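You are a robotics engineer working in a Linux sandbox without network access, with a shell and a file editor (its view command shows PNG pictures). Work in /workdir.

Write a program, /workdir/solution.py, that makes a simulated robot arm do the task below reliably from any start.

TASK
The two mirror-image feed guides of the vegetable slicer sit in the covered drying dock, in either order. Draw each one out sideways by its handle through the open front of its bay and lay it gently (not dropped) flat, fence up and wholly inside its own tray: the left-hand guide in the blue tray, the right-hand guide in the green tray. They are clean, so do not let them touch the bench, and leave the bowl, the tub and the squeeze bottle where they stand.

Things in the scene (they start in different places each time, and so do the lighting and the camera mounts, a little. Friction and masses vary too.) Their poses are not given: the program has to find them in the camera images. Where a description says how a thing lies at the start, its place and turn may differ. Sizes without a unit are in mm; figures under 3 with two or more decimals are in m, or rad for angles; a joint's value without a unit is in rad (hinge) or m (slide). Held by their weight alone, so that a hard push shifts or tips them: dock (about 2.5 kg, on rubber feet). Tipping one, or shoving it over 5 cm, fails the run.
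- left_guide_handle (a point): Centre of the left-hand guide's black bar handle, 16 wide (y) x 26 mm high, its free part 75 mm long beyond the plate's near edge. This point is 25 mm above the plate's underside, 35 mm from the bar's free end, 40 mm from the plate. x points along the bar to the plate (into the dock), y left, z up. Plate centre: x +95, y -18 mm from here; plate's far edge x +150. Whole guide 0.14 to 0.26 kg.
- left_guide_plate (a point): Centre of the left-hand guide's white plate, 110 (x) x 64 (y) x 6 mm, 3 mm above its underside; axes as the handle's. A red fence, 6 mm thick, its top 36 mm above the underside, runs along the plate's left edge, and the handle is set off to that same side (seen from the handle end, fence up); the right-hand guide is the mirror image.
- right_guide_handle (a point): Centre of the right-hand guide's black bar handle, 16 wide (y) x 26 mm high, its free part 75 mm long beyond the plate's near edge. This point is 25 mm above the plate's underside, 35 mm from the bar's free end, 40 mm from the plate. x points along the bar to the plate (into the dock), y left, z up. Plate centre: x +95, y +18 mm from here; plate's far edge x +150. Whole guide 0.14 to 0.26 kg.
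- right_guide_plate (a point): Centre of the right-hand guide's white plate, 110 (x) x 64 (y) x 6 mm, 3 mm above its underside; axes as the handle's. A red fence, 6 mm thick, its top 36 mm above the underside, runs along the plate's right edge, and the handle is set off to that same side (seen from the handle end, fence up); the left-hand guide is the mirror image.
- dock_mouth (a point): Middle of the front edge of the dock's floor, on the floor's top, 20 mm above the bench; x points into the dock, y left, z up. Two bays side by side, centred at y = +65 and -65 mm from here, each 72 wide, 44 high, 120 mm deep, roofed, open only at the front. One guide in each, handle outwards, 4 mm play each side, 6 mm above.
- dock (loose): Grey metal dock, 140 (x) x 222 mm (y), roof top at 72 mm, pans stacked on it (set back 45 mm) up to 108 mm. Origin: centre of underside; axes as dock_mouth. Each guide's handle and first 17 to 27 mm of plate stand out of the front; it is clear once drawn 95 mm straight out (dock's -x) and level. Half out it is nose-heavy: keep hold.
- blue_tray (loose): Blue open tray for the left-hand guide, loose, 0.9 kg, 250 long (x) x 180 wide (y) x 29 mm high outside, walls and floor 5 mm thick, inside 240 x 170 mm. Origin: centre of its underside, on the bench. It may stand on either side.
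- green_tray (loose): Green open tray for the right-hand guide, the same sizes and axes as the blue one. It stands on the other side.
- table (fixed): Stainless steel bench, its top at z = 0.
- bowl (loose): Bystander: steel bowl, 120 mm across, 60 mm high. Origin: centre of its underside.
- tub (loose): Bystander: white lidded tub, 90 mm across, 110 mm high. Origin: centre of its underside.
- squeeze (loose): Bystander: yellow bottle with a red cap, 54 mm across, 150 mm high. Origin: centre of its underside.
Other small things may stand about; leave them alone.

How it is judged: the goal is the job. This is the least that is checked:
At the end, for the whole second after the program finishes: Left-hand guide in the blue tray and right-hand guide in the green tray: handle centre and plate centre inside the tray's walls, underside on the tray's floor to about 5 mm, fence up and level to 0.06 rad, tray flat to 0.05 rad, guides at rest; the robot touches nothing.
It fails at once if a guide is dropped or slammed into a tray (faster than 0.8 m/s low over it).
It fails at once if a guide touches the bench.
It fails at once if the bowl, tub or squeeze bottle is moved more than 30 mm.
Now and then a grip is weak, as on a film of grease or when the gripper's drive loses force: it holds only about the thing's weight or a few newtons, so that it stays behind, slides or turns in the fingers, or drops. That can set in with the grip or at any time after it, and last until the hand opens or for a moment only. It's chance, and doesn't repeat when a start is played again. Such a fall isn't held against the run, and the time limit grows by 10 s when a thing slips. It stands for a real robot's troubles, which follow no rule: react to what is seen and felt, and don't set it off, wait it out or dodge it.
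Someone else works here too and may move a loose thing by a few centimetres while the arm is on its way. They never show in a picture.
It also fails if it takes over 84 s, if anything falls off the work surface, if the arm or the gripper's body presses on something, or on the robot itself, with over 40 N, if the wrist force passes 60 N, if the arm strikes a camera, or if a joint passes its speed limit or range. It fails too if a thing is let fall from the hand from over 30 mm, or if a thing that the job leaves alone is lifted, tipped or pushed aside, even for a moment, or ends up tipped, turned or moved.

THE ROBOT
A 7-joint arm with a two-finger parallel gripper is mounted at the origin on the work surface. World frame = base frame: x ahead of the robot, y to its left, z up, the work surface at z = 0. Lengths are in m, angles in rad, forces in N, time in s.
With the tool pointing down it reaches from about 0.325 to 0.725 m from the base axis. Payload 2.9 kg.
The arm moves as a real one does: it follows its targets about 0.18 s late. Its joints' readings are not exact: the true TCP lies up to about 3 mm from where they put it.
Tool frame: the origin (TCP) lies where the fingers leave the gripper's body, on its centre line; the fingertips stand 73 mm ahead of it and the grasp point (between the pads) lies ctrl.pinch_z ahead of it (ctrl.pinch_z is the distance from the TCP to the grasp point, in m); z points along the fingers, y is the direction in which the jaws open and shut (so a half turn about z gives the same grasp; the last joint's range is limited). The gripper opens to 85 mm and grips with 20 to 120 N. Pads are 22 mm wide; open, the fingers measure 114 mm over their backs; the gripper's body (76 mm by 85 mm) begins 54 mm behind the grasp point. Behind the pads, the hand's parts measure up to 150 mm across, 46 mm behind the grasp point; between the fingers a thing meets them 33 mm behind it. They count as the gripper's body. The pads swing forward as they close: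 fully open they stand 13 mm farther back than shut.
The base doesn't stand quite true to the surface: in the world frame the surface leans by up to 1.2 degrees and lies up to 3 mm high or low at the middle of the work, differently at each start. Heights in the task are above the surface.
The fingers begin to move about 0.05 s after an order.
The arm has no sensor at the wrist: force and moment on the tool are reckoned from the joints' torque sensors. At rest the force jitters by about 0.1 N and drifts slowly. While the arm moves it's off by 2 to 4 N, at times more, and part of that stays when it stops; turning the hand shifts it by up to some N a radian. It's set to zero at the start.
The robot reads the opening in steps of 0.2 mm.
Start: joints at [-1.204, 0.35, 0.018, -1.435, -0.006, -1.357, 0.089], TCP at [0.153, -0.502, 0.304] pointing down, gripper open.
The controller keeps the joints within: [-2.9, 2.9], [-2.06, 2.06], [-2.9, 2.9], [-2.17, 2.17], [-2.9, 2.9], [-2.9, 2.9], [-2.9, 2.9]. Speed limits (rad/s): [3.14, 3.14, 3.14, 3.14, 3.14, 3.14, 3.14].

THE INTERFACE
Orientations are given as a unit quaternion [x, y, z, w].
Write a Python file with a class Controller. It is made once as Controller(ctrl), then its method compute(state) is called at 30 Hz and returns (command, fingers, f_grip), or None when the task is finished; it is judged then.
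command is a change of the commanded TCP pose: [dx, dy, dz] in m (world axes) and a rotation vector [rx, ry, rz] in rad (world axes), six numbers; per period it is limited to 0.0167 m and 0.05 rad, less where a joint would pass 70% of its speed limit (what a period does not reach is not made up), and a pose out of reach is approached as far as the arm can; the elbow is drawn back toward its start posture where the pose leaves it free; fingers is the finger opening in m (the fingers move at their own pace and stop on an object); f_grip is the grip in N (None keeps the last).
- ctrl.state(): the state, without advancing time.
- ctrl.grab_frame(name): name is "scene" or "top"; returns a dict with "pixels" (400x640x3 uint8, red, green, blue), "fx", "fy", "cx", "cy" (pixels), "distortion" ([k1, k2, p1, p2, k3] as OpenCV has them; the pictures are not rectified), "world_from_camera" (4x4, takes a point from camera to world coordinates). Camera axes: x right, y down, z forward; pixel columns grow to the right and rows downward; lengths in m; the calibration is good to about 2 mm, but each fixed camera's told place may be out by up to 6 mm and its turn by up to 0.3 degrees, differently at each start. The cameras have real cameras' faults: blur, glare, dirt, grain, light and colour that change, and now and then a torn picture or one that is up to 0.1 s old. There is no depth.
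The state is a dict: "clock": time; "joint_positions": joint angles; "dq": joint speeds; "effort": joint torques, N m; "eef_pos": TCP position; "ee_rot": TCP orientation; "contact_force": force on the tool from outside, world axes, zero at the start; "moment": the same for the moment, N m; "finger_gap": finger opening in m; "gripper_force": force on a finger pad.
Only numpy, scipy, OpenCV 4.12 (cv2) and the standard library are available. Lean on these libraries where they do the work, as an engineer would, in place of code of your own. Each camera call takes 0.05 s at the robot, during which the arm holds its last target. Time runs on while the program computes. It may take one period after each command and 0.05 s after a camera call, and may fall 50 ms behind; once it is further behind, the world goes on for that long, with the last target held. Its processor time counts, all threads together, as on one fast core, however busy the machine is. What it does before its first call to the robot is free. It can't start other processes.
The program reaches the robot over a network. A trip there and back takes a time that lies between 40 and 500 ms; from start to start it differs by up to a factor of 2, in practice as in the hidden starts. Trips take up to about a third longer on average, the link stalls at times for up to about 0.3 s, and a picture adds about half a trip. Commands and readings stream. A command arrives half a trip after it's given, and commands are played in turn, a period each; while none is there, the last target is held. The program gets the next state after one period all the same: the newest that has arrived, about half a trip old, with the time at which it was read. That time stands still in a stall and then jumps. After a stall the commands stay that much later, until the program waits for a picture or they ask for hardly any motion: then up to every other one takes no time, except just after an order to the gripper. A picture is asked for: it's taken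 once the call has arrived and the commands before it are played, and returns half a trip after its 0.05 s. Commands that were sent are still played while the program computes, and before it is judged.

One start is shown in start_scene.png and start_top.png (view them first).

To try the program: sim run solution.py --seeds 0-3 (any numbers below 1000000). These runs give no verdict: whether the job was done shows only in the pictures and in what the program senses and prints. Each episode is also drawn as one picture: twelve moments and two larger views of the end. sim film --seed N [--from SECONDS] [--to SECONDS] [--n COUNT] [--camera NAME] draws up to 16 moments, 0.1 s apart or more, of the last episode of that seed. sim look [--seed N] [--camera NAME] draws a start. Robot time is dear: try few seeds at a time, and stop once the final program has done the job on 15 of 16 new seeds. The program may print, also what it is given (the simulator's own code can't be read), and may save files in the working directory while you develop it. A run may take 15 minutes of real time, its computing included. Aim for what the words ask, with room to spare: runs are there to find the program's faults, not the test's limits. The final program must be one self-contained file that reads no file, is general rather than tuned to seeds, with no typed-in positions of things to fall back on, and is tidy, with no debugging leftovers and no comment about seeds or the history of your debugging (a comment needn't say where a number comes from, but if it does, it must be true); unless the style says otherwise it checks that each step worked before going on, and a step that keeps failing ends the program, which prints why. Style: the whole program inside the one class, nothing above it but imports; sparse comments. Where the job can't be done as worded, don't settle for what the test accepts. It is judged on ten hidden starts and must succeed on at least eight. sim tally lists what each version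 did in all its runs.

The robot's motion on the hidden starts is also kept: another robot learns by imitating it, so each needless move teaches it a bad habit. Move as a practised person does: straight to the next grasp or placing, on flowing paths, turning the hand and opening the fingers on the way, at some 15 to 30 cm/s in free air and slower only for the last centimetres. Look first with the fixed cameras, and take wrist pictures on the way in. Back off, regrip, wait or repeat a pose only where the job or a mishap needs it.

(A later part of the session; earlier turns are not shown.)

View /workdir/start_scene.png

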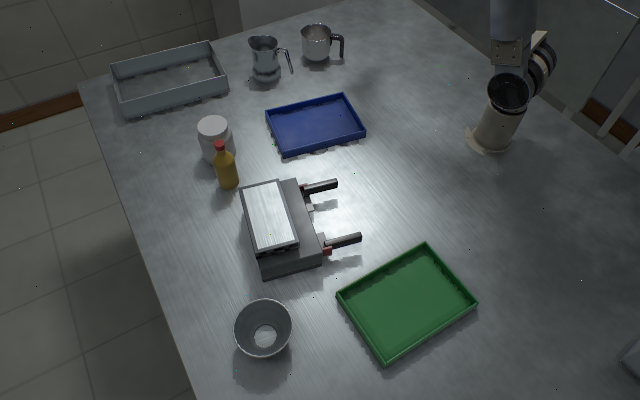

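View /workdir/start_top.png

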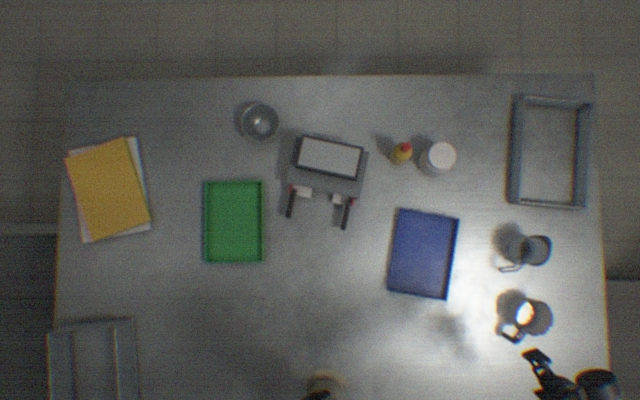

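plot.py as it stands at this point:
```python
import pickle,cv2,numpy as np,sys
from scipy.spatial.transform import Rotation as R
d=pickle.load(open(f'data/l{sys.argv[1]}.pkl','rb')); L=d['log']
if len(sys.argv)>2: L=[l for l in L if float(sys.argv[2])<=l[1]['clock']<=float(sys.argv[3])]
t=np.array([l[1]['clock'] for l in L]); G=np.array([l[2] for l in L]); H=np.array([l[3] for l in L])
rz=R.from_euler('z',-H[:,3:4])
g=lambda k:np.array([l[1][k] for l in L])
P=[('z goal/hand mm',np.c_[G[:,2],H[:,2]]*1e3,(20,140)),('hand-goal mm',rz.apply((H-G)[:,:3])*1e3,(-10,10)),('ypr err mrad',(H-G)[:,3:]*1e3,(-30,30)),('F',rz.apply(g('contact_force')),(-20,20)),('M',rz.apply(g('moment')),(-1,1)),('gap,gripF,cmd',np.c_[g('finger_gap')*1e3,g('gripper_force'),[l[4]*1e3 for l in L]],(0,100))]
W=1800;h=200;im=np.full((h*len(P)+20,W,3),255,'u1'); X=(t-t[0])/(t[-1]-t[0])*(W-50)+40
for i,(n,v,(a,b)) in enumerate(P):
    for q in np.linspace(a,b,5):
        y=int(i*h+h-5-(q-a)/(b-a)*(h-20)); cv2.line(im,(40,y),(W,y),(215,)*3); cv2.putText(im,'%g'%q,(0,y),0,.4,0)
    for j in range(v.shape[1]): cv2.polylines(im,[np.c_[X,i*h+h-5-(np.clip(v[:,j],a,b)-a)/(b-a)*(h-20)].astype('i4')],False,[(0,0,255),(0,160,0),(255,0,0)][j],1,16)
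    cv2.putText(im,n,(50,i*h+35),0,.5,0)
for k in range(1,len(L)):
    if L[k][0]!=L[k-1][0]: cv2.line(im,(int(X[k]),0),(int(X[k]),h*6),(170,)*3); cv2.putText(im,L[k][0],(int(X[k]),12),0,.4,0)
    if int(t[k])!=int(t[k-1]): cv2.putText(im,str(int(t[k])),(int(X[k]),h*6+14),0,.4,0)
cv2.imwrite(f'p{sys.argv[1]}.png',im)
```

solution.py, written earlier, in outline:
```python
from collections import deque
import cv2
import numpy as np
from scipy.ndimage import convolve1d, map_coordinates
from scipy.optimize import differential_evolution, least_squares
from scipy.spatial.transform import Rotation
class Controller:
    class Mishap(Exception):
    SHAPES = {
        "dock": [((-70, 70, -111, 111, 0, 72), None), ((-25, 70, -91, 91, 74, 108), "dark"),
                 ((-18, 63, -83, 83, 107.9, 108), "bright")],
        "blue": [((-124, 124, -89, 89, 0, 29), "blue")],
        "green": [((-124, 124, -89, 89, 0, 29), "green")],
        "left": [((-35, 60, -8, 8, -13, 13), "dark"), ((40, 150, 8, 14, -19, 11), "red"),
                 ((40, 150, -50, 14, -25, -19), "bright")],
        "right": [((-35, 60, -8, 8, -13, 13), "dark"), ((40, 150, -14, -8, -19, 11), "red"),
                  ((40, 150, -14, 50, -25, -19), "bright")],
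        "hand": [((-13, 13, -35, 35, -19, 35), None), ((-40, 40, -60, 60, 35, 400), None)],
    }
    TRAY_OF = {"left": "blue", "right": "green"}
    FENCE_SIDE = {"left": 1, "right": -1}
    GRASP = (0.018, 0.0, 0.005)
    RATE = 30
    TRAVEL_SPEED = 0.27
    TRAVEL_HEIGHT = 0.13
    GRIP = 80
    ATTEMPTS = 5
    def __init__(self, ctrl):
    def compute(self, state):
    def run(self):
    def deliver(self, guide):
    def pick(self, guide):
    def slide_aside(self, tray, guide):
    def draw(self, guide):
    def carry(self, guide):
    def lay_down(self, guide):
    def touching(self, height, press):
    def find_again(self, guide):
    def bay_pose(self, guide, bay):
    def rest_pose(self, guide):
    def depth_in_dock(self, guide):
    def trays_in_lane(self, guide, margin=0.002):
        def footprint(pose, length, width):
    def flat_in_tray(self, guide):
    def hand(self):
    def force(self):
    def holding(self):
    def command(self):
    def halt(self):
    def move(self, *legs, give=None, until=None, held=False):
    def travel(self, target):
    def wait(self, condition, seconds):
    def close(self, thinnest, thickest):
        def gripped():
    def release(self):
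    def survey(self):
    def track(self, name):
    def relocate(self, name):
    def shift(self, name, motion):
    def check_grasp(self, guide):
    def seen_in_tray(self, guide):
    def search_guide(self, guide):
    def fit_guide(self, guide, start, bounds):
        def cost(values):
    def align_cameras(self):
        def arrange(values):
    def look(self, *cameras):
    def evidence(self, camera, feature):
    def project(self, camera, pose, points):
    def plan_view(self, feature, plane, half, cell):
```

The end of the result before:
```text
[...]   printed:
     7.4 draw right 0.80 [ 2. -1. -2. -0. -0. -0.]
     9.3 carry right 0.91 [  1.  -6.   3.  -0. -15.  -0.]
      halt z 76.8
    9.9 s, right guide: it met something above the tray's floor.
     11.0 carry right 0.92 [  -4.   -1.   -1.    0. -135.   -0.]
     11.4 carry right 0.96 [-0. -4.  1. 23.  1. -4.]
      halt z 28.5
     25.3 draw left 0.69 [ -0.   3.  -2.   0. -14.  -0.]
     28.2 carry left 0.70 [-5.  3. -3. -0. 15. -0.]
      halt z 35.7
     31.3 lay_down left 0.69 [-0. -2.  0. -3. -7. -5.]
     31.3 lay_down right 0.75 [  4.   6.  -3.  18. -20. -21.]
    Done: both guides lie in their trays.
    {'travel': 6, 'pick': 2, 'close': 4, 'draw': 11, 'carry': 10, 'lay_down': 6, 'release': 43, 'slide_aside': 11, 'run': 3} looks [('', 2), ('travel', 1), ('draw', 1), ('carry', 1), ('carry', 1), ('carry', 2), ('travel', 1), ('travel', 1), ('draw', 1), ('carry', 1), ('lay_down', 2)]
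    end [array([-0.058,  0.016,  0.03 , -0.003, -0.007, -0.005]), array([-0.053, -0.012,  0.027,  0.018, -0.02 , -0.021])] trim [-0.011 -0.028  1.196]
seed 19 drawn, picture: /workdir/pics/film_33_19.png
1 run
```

```bash
cd /workdir; python3 plot.py 19; python3 plot.py 4; python3 plot.py 6 8 22
cat > crop.py <<'E'
import pickle,cv2,numpy as np,sys
from solution import Controller as C
class F:
    pinch_z=.0539
    def grab_frame(s,n): return s.p[1][n]
    def state(s): return s.p[4]
def load(seed,k):
    d=pickle.load(open(f'data/l{seed}.pkl','rb')); f=F(); f.p=p=d['pics'][k]; c=C(f); c.camera_poses=d['cams']; c.bench=p[6]; c.poses=dict(p[2]); c.lies_in=dict(p[5]); c.goal=p[3]; c.look(*p[1]); return c
if __name__=='__main__':
    ims=[]
    for a in sys.argv[1:]:
        s,k,n=a.split(','); c=load(s,int(k))
        for cam in c.views:
            u=c.project(cam,c.poses[n],np.array([[.04,0,0]]))[0]
            ims.append(cv2.resize(cv2.getRectSubPix(c.views[cam]['pixels'][...,::-1].copy(),(160,160),tuple(u.round())),None,fx=2.5,fy=2.5,interpolation=cv2.INTER_CUBIC))
    ims+=[ims[0]*0]*(-len(ims)%4); cv2.imwrite('o.png',np.vstack([np.hstack(ims[i:i+4]) for i in range(0,len(ims),4)]))
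E
python3 crop.py 5,0,blue 5,7,blue 5,8,blue 5,6,blue 3,1,blue 19,3,hand 19,4,hand 19,7,hand
```

View /workdir/o.png

View /workdir/p19.png

View /workdir/p6.png

View /workdir/p4.png

View /workdir/pics/film_33_19.png

```text
Traceback (most recent call last):
  File "/workdir/crop.py", line 14, in <module>
    u=c.project(cam,c.poses[n],np.array([[.04,0,0]]))[0]
                    ~~~~~~~^^^
KeyError: 'blue'
```

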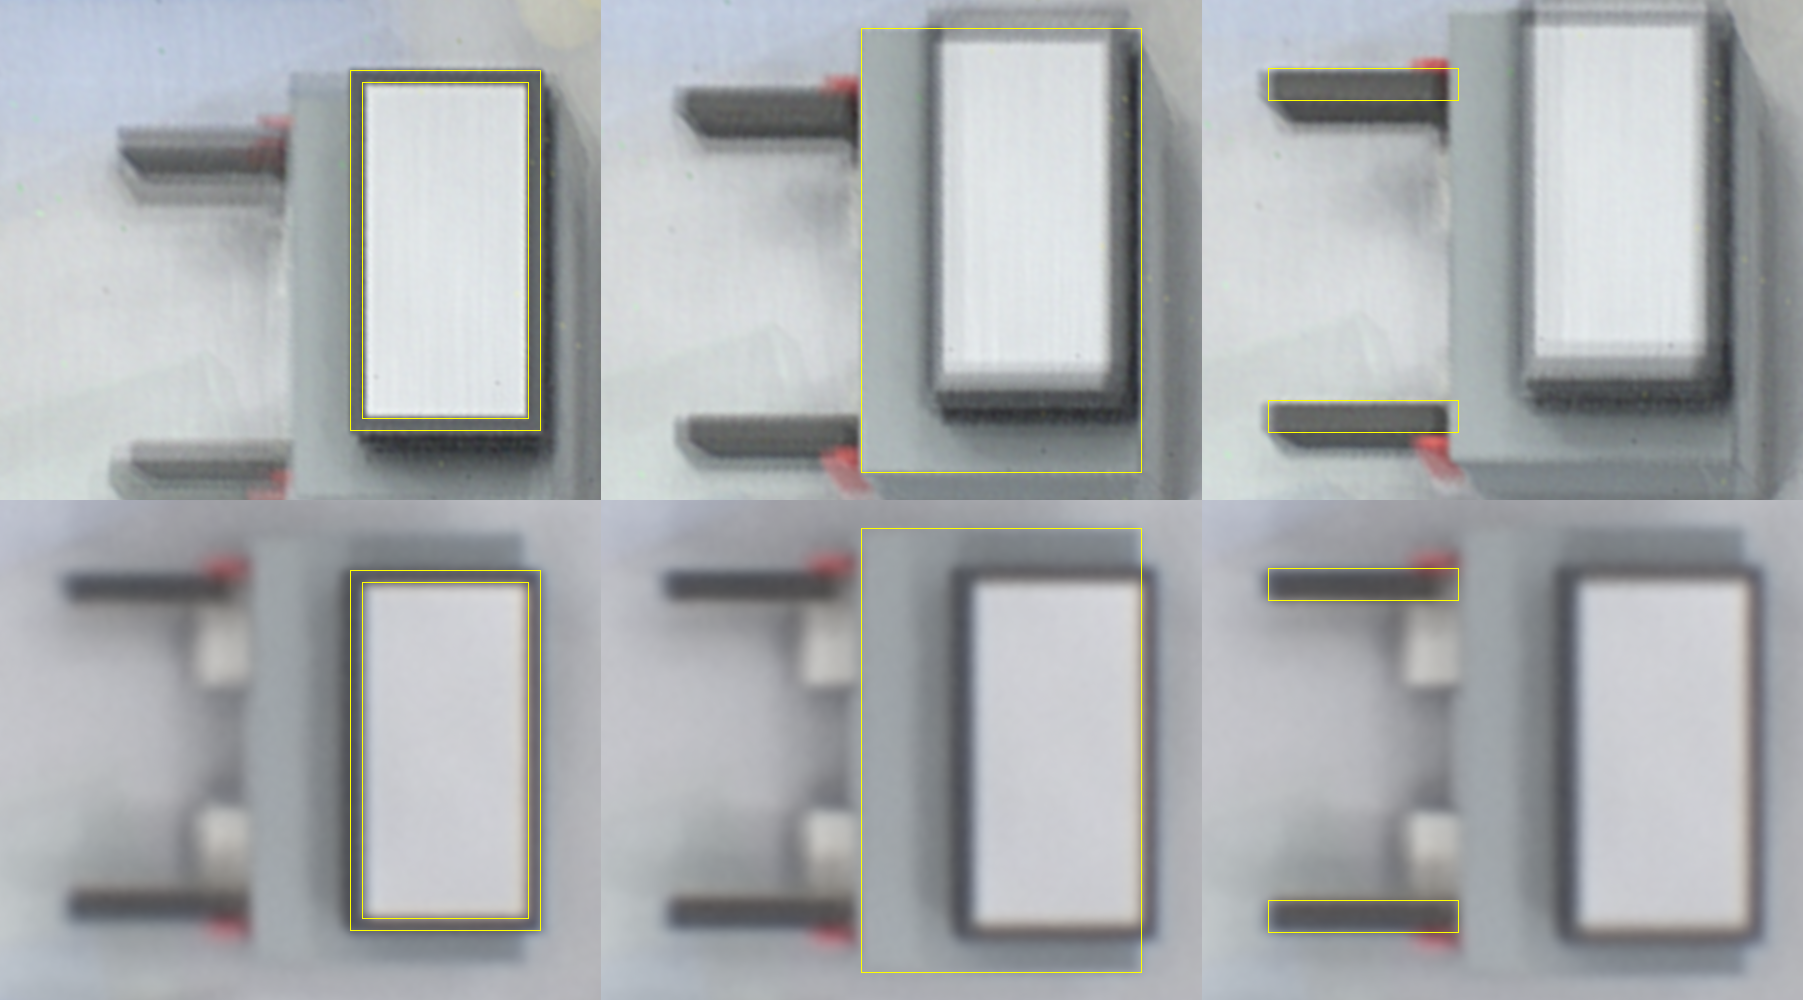

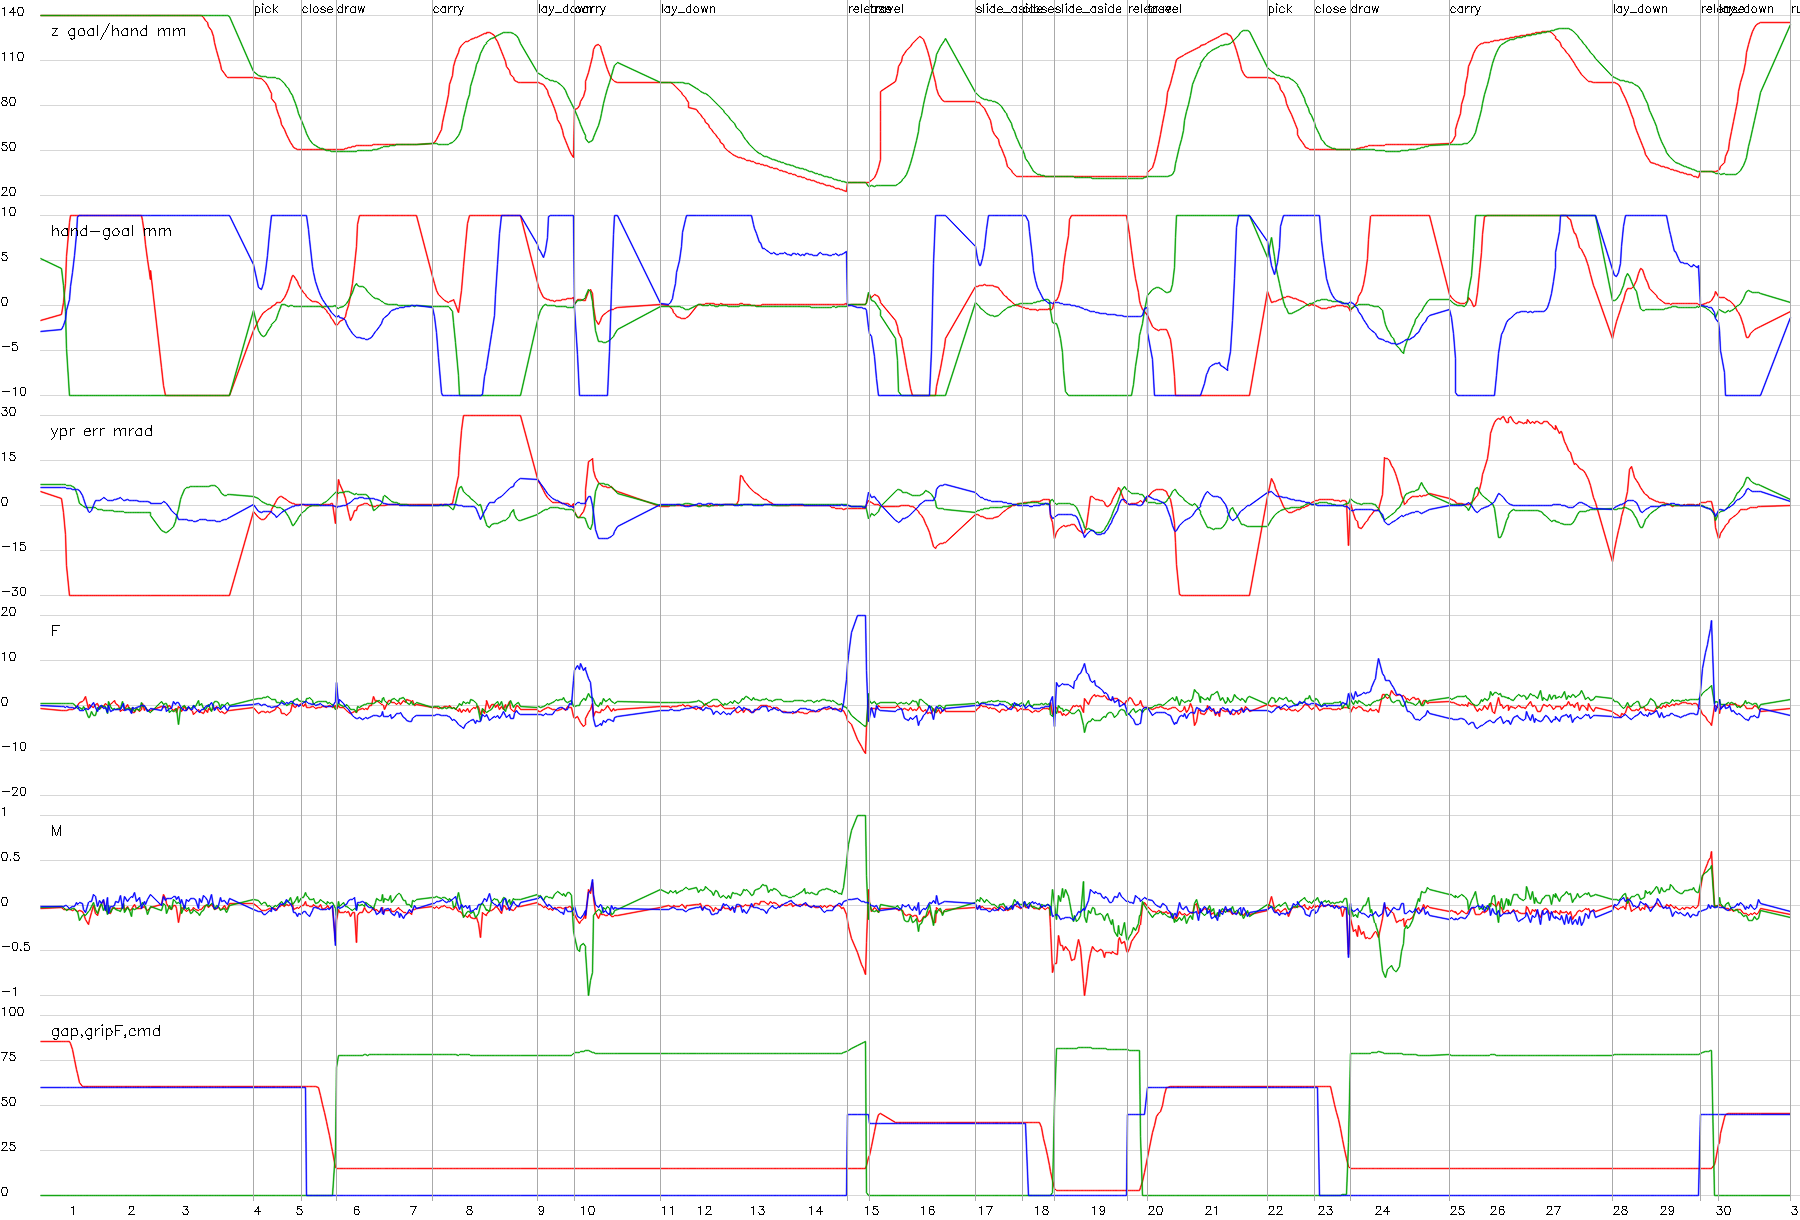

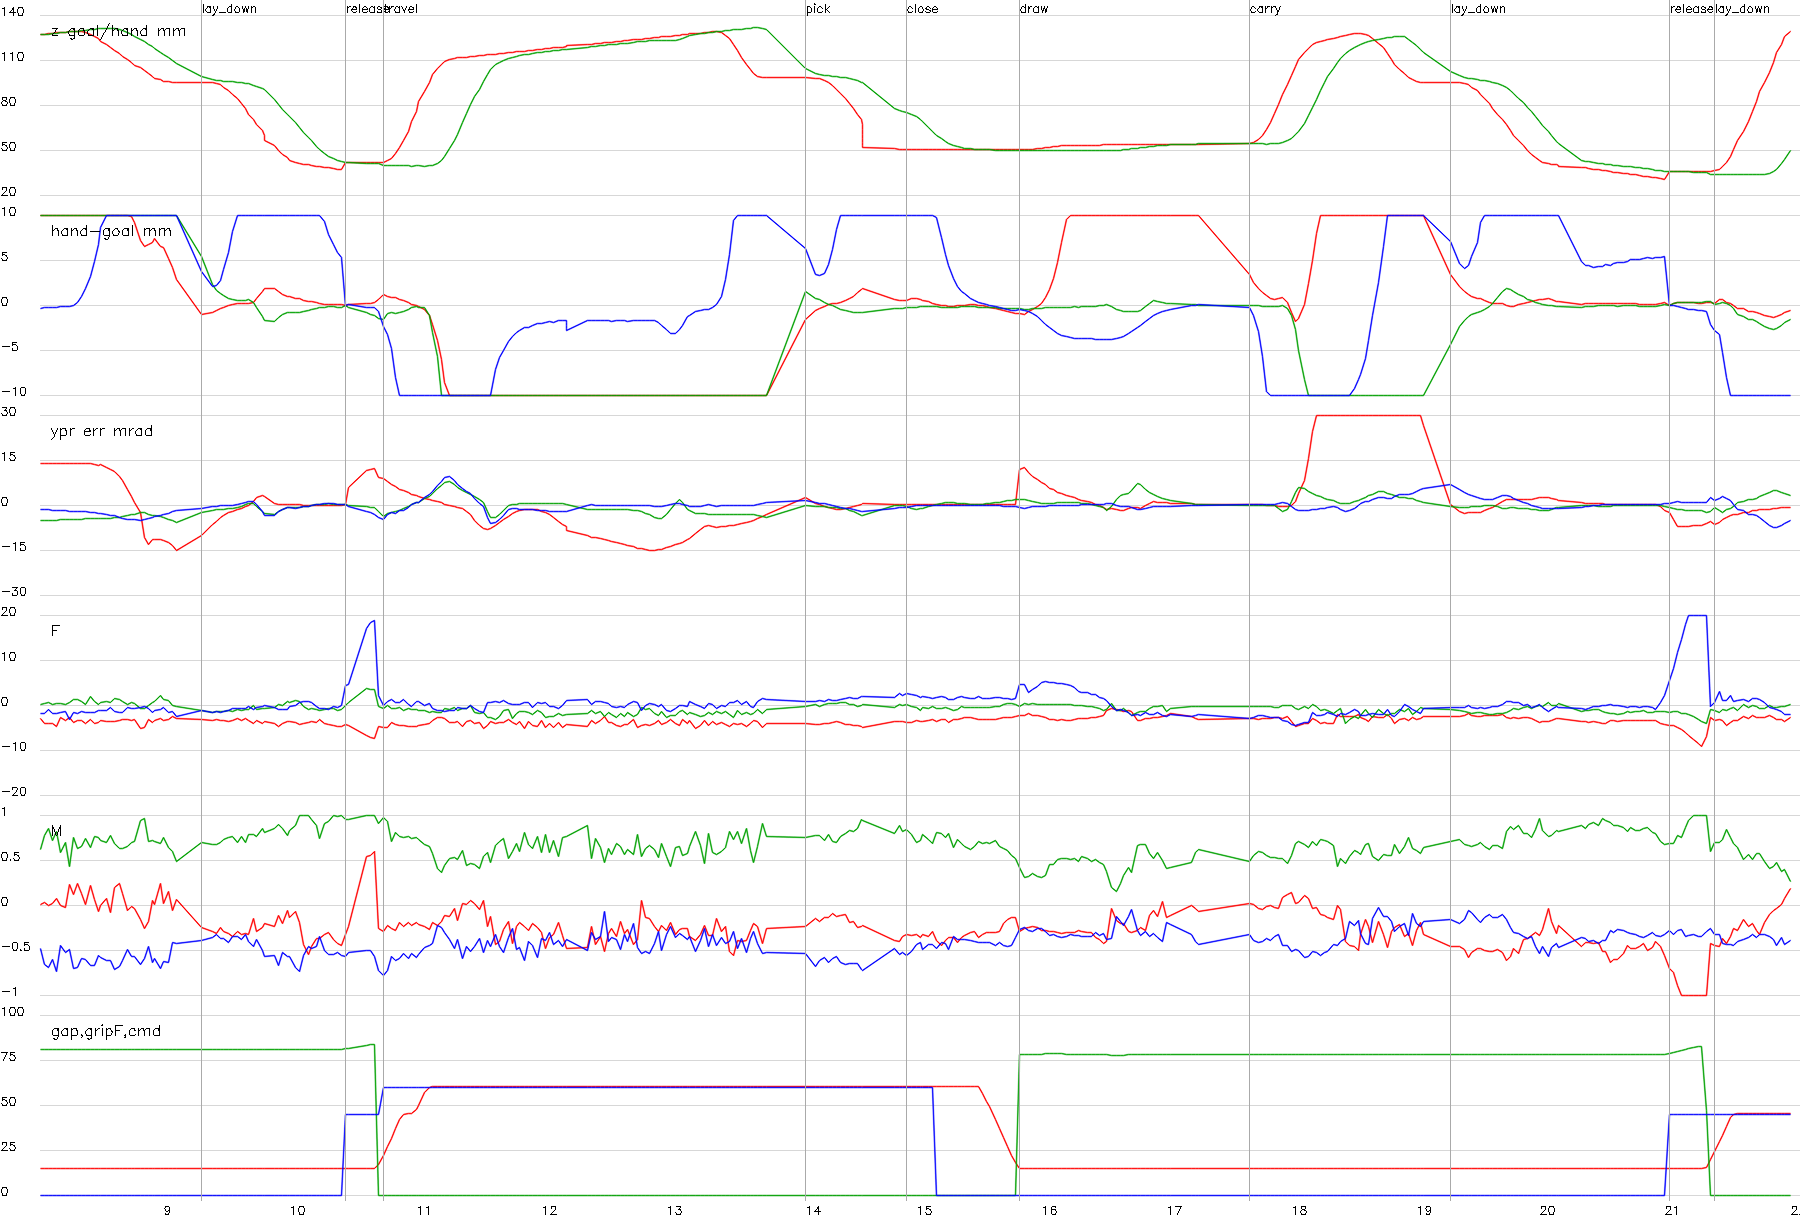

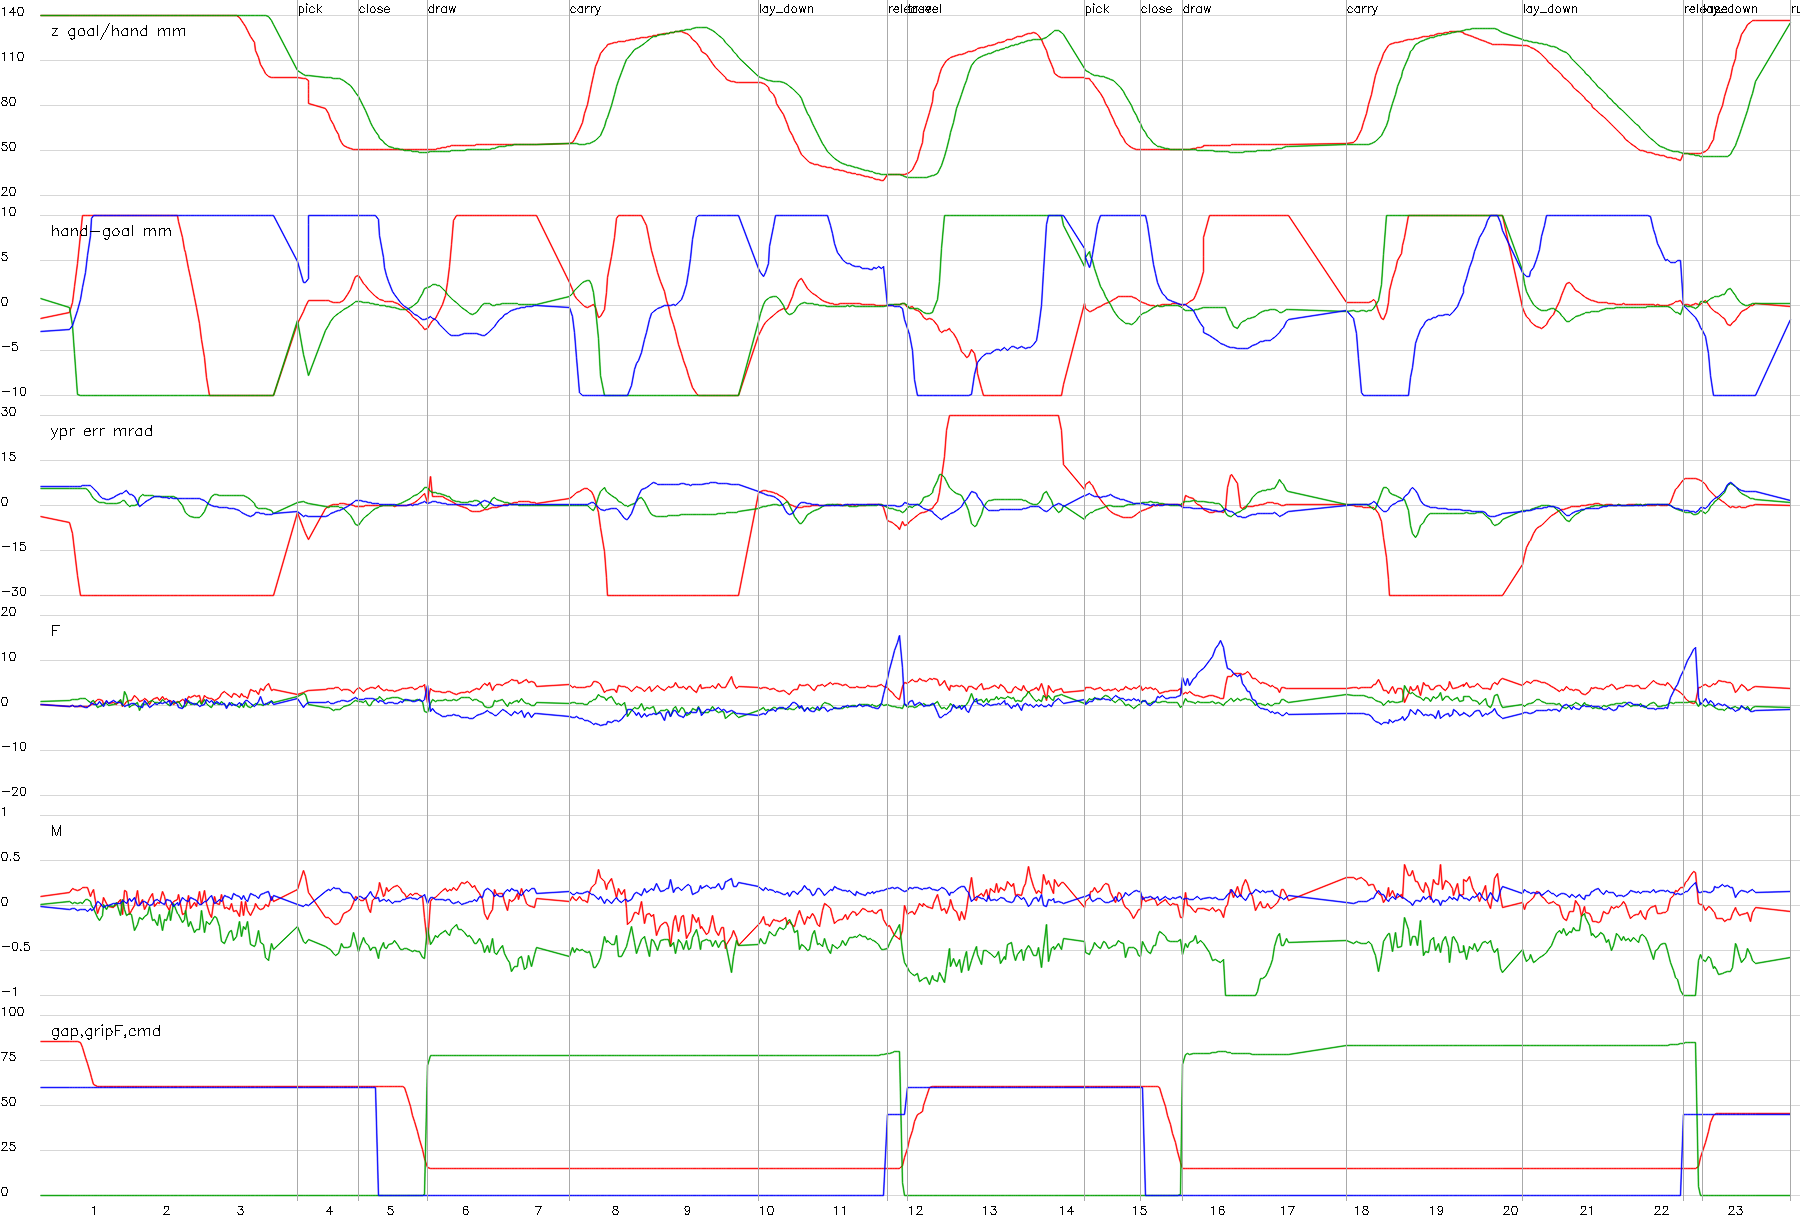

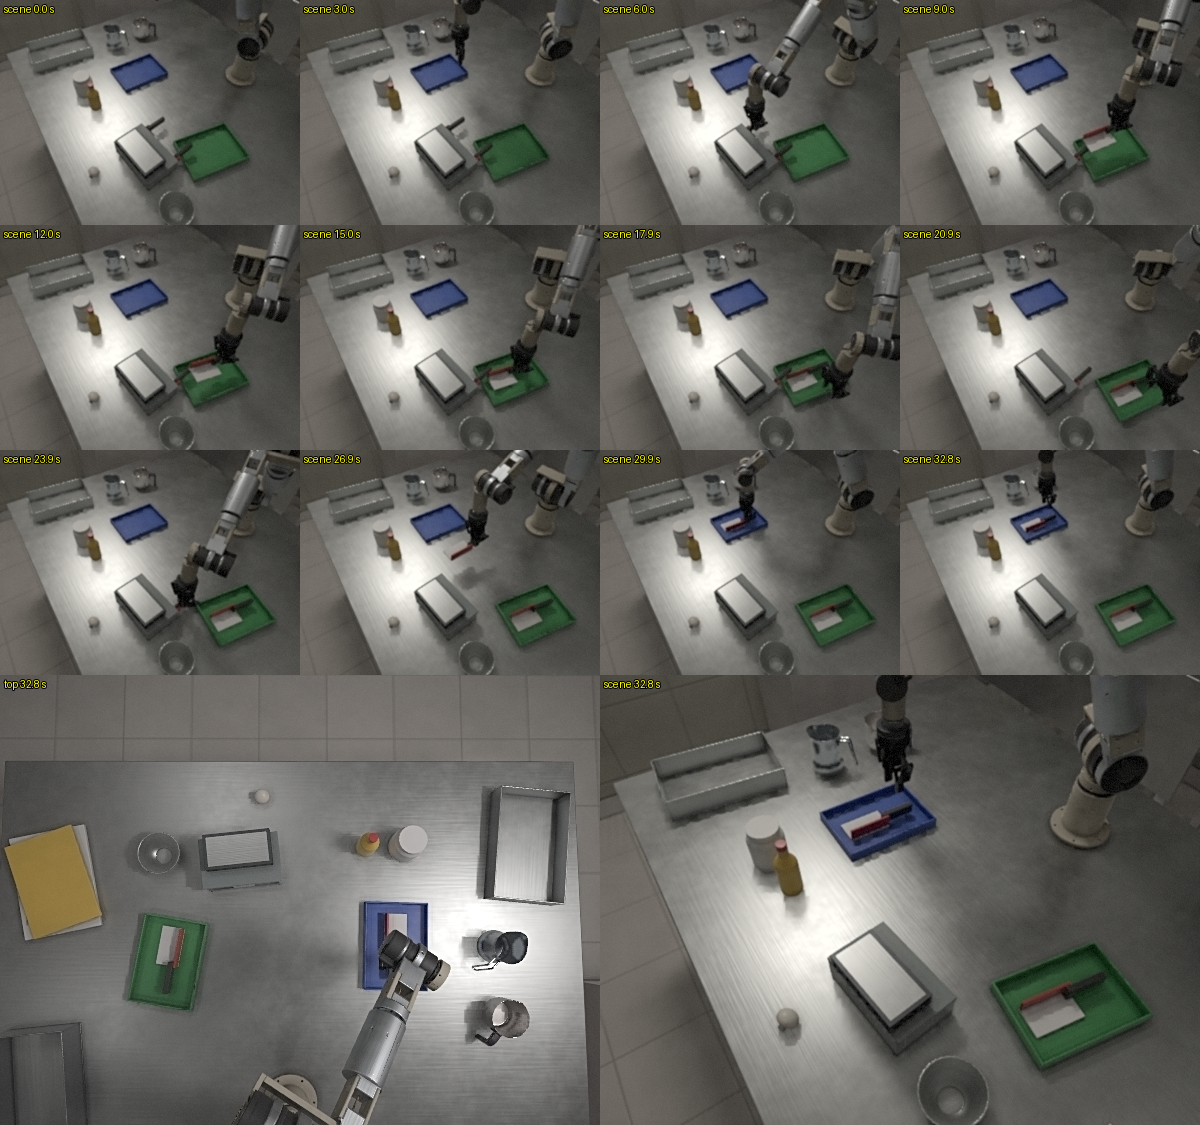

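```bash
cd /workdir; python3 crop.py 5,7,blue 5,8,blue 5,6,blue 3,1,blue 4,5,hand 4,7,hand && python3 - <<'E'
import pickle,numpy as np
for s in (3,5,6,19):
    L=pickle.load(open(f'data/l{s}.pkl','rb'))['log']; d=np.array([abs(l[1]['dq']) for l in L])
    print(s,[(L[k][0],L[k][1]['clock'],int(d[k].argmax()),round(float(d[k].max()),2)) for k in np.argsort(-d.max(1))[:3]], [(L[k][0],L[k][1]['clock'],round(float(d[k,6]),2)) for k in np.argsort(-d[:,6])[:3]])
E
```

View /workdir/o.png

```text
3 [('draw', 4.85, 6, 1.01), ('release', 19.675, 6, 0.98), ('carry', 16.4167, 6, 0.94)] [('draw', 4.85, 1.01), ('release', 19.675, 0.98), ('carry', 16.4167, 0.94)]
5 [('release', 11.2167, 6, 1.65), ('draw', 14.5833, 6, 0.76), ('carry', 7.825, 6, 0.69)] [('release', 11.2167, 1.65), ('draw', 14.5833, 0.76), ('carry', 7.825, 0.69)]
6 [('carry', 18.7833, 6, 0.98), ('carry', 18.6667, 6, 0.95), ('carry', 18.8167, 6, 0.93)] [('carry', 18.7833, 0.98), ('carry', 18.6667, 0.95), ('carry', 18.8167, 0.93)]
19 [('draw', 5.7167, 6, 1.71), ('release', 29.9917, 6, 1.43), ('carry', 8.625, 6, 0.98)] [('draw', 5.7167, 1.71), ('release', 29.9917, 1.43), ('carry', 8.625, 0.98)]
```

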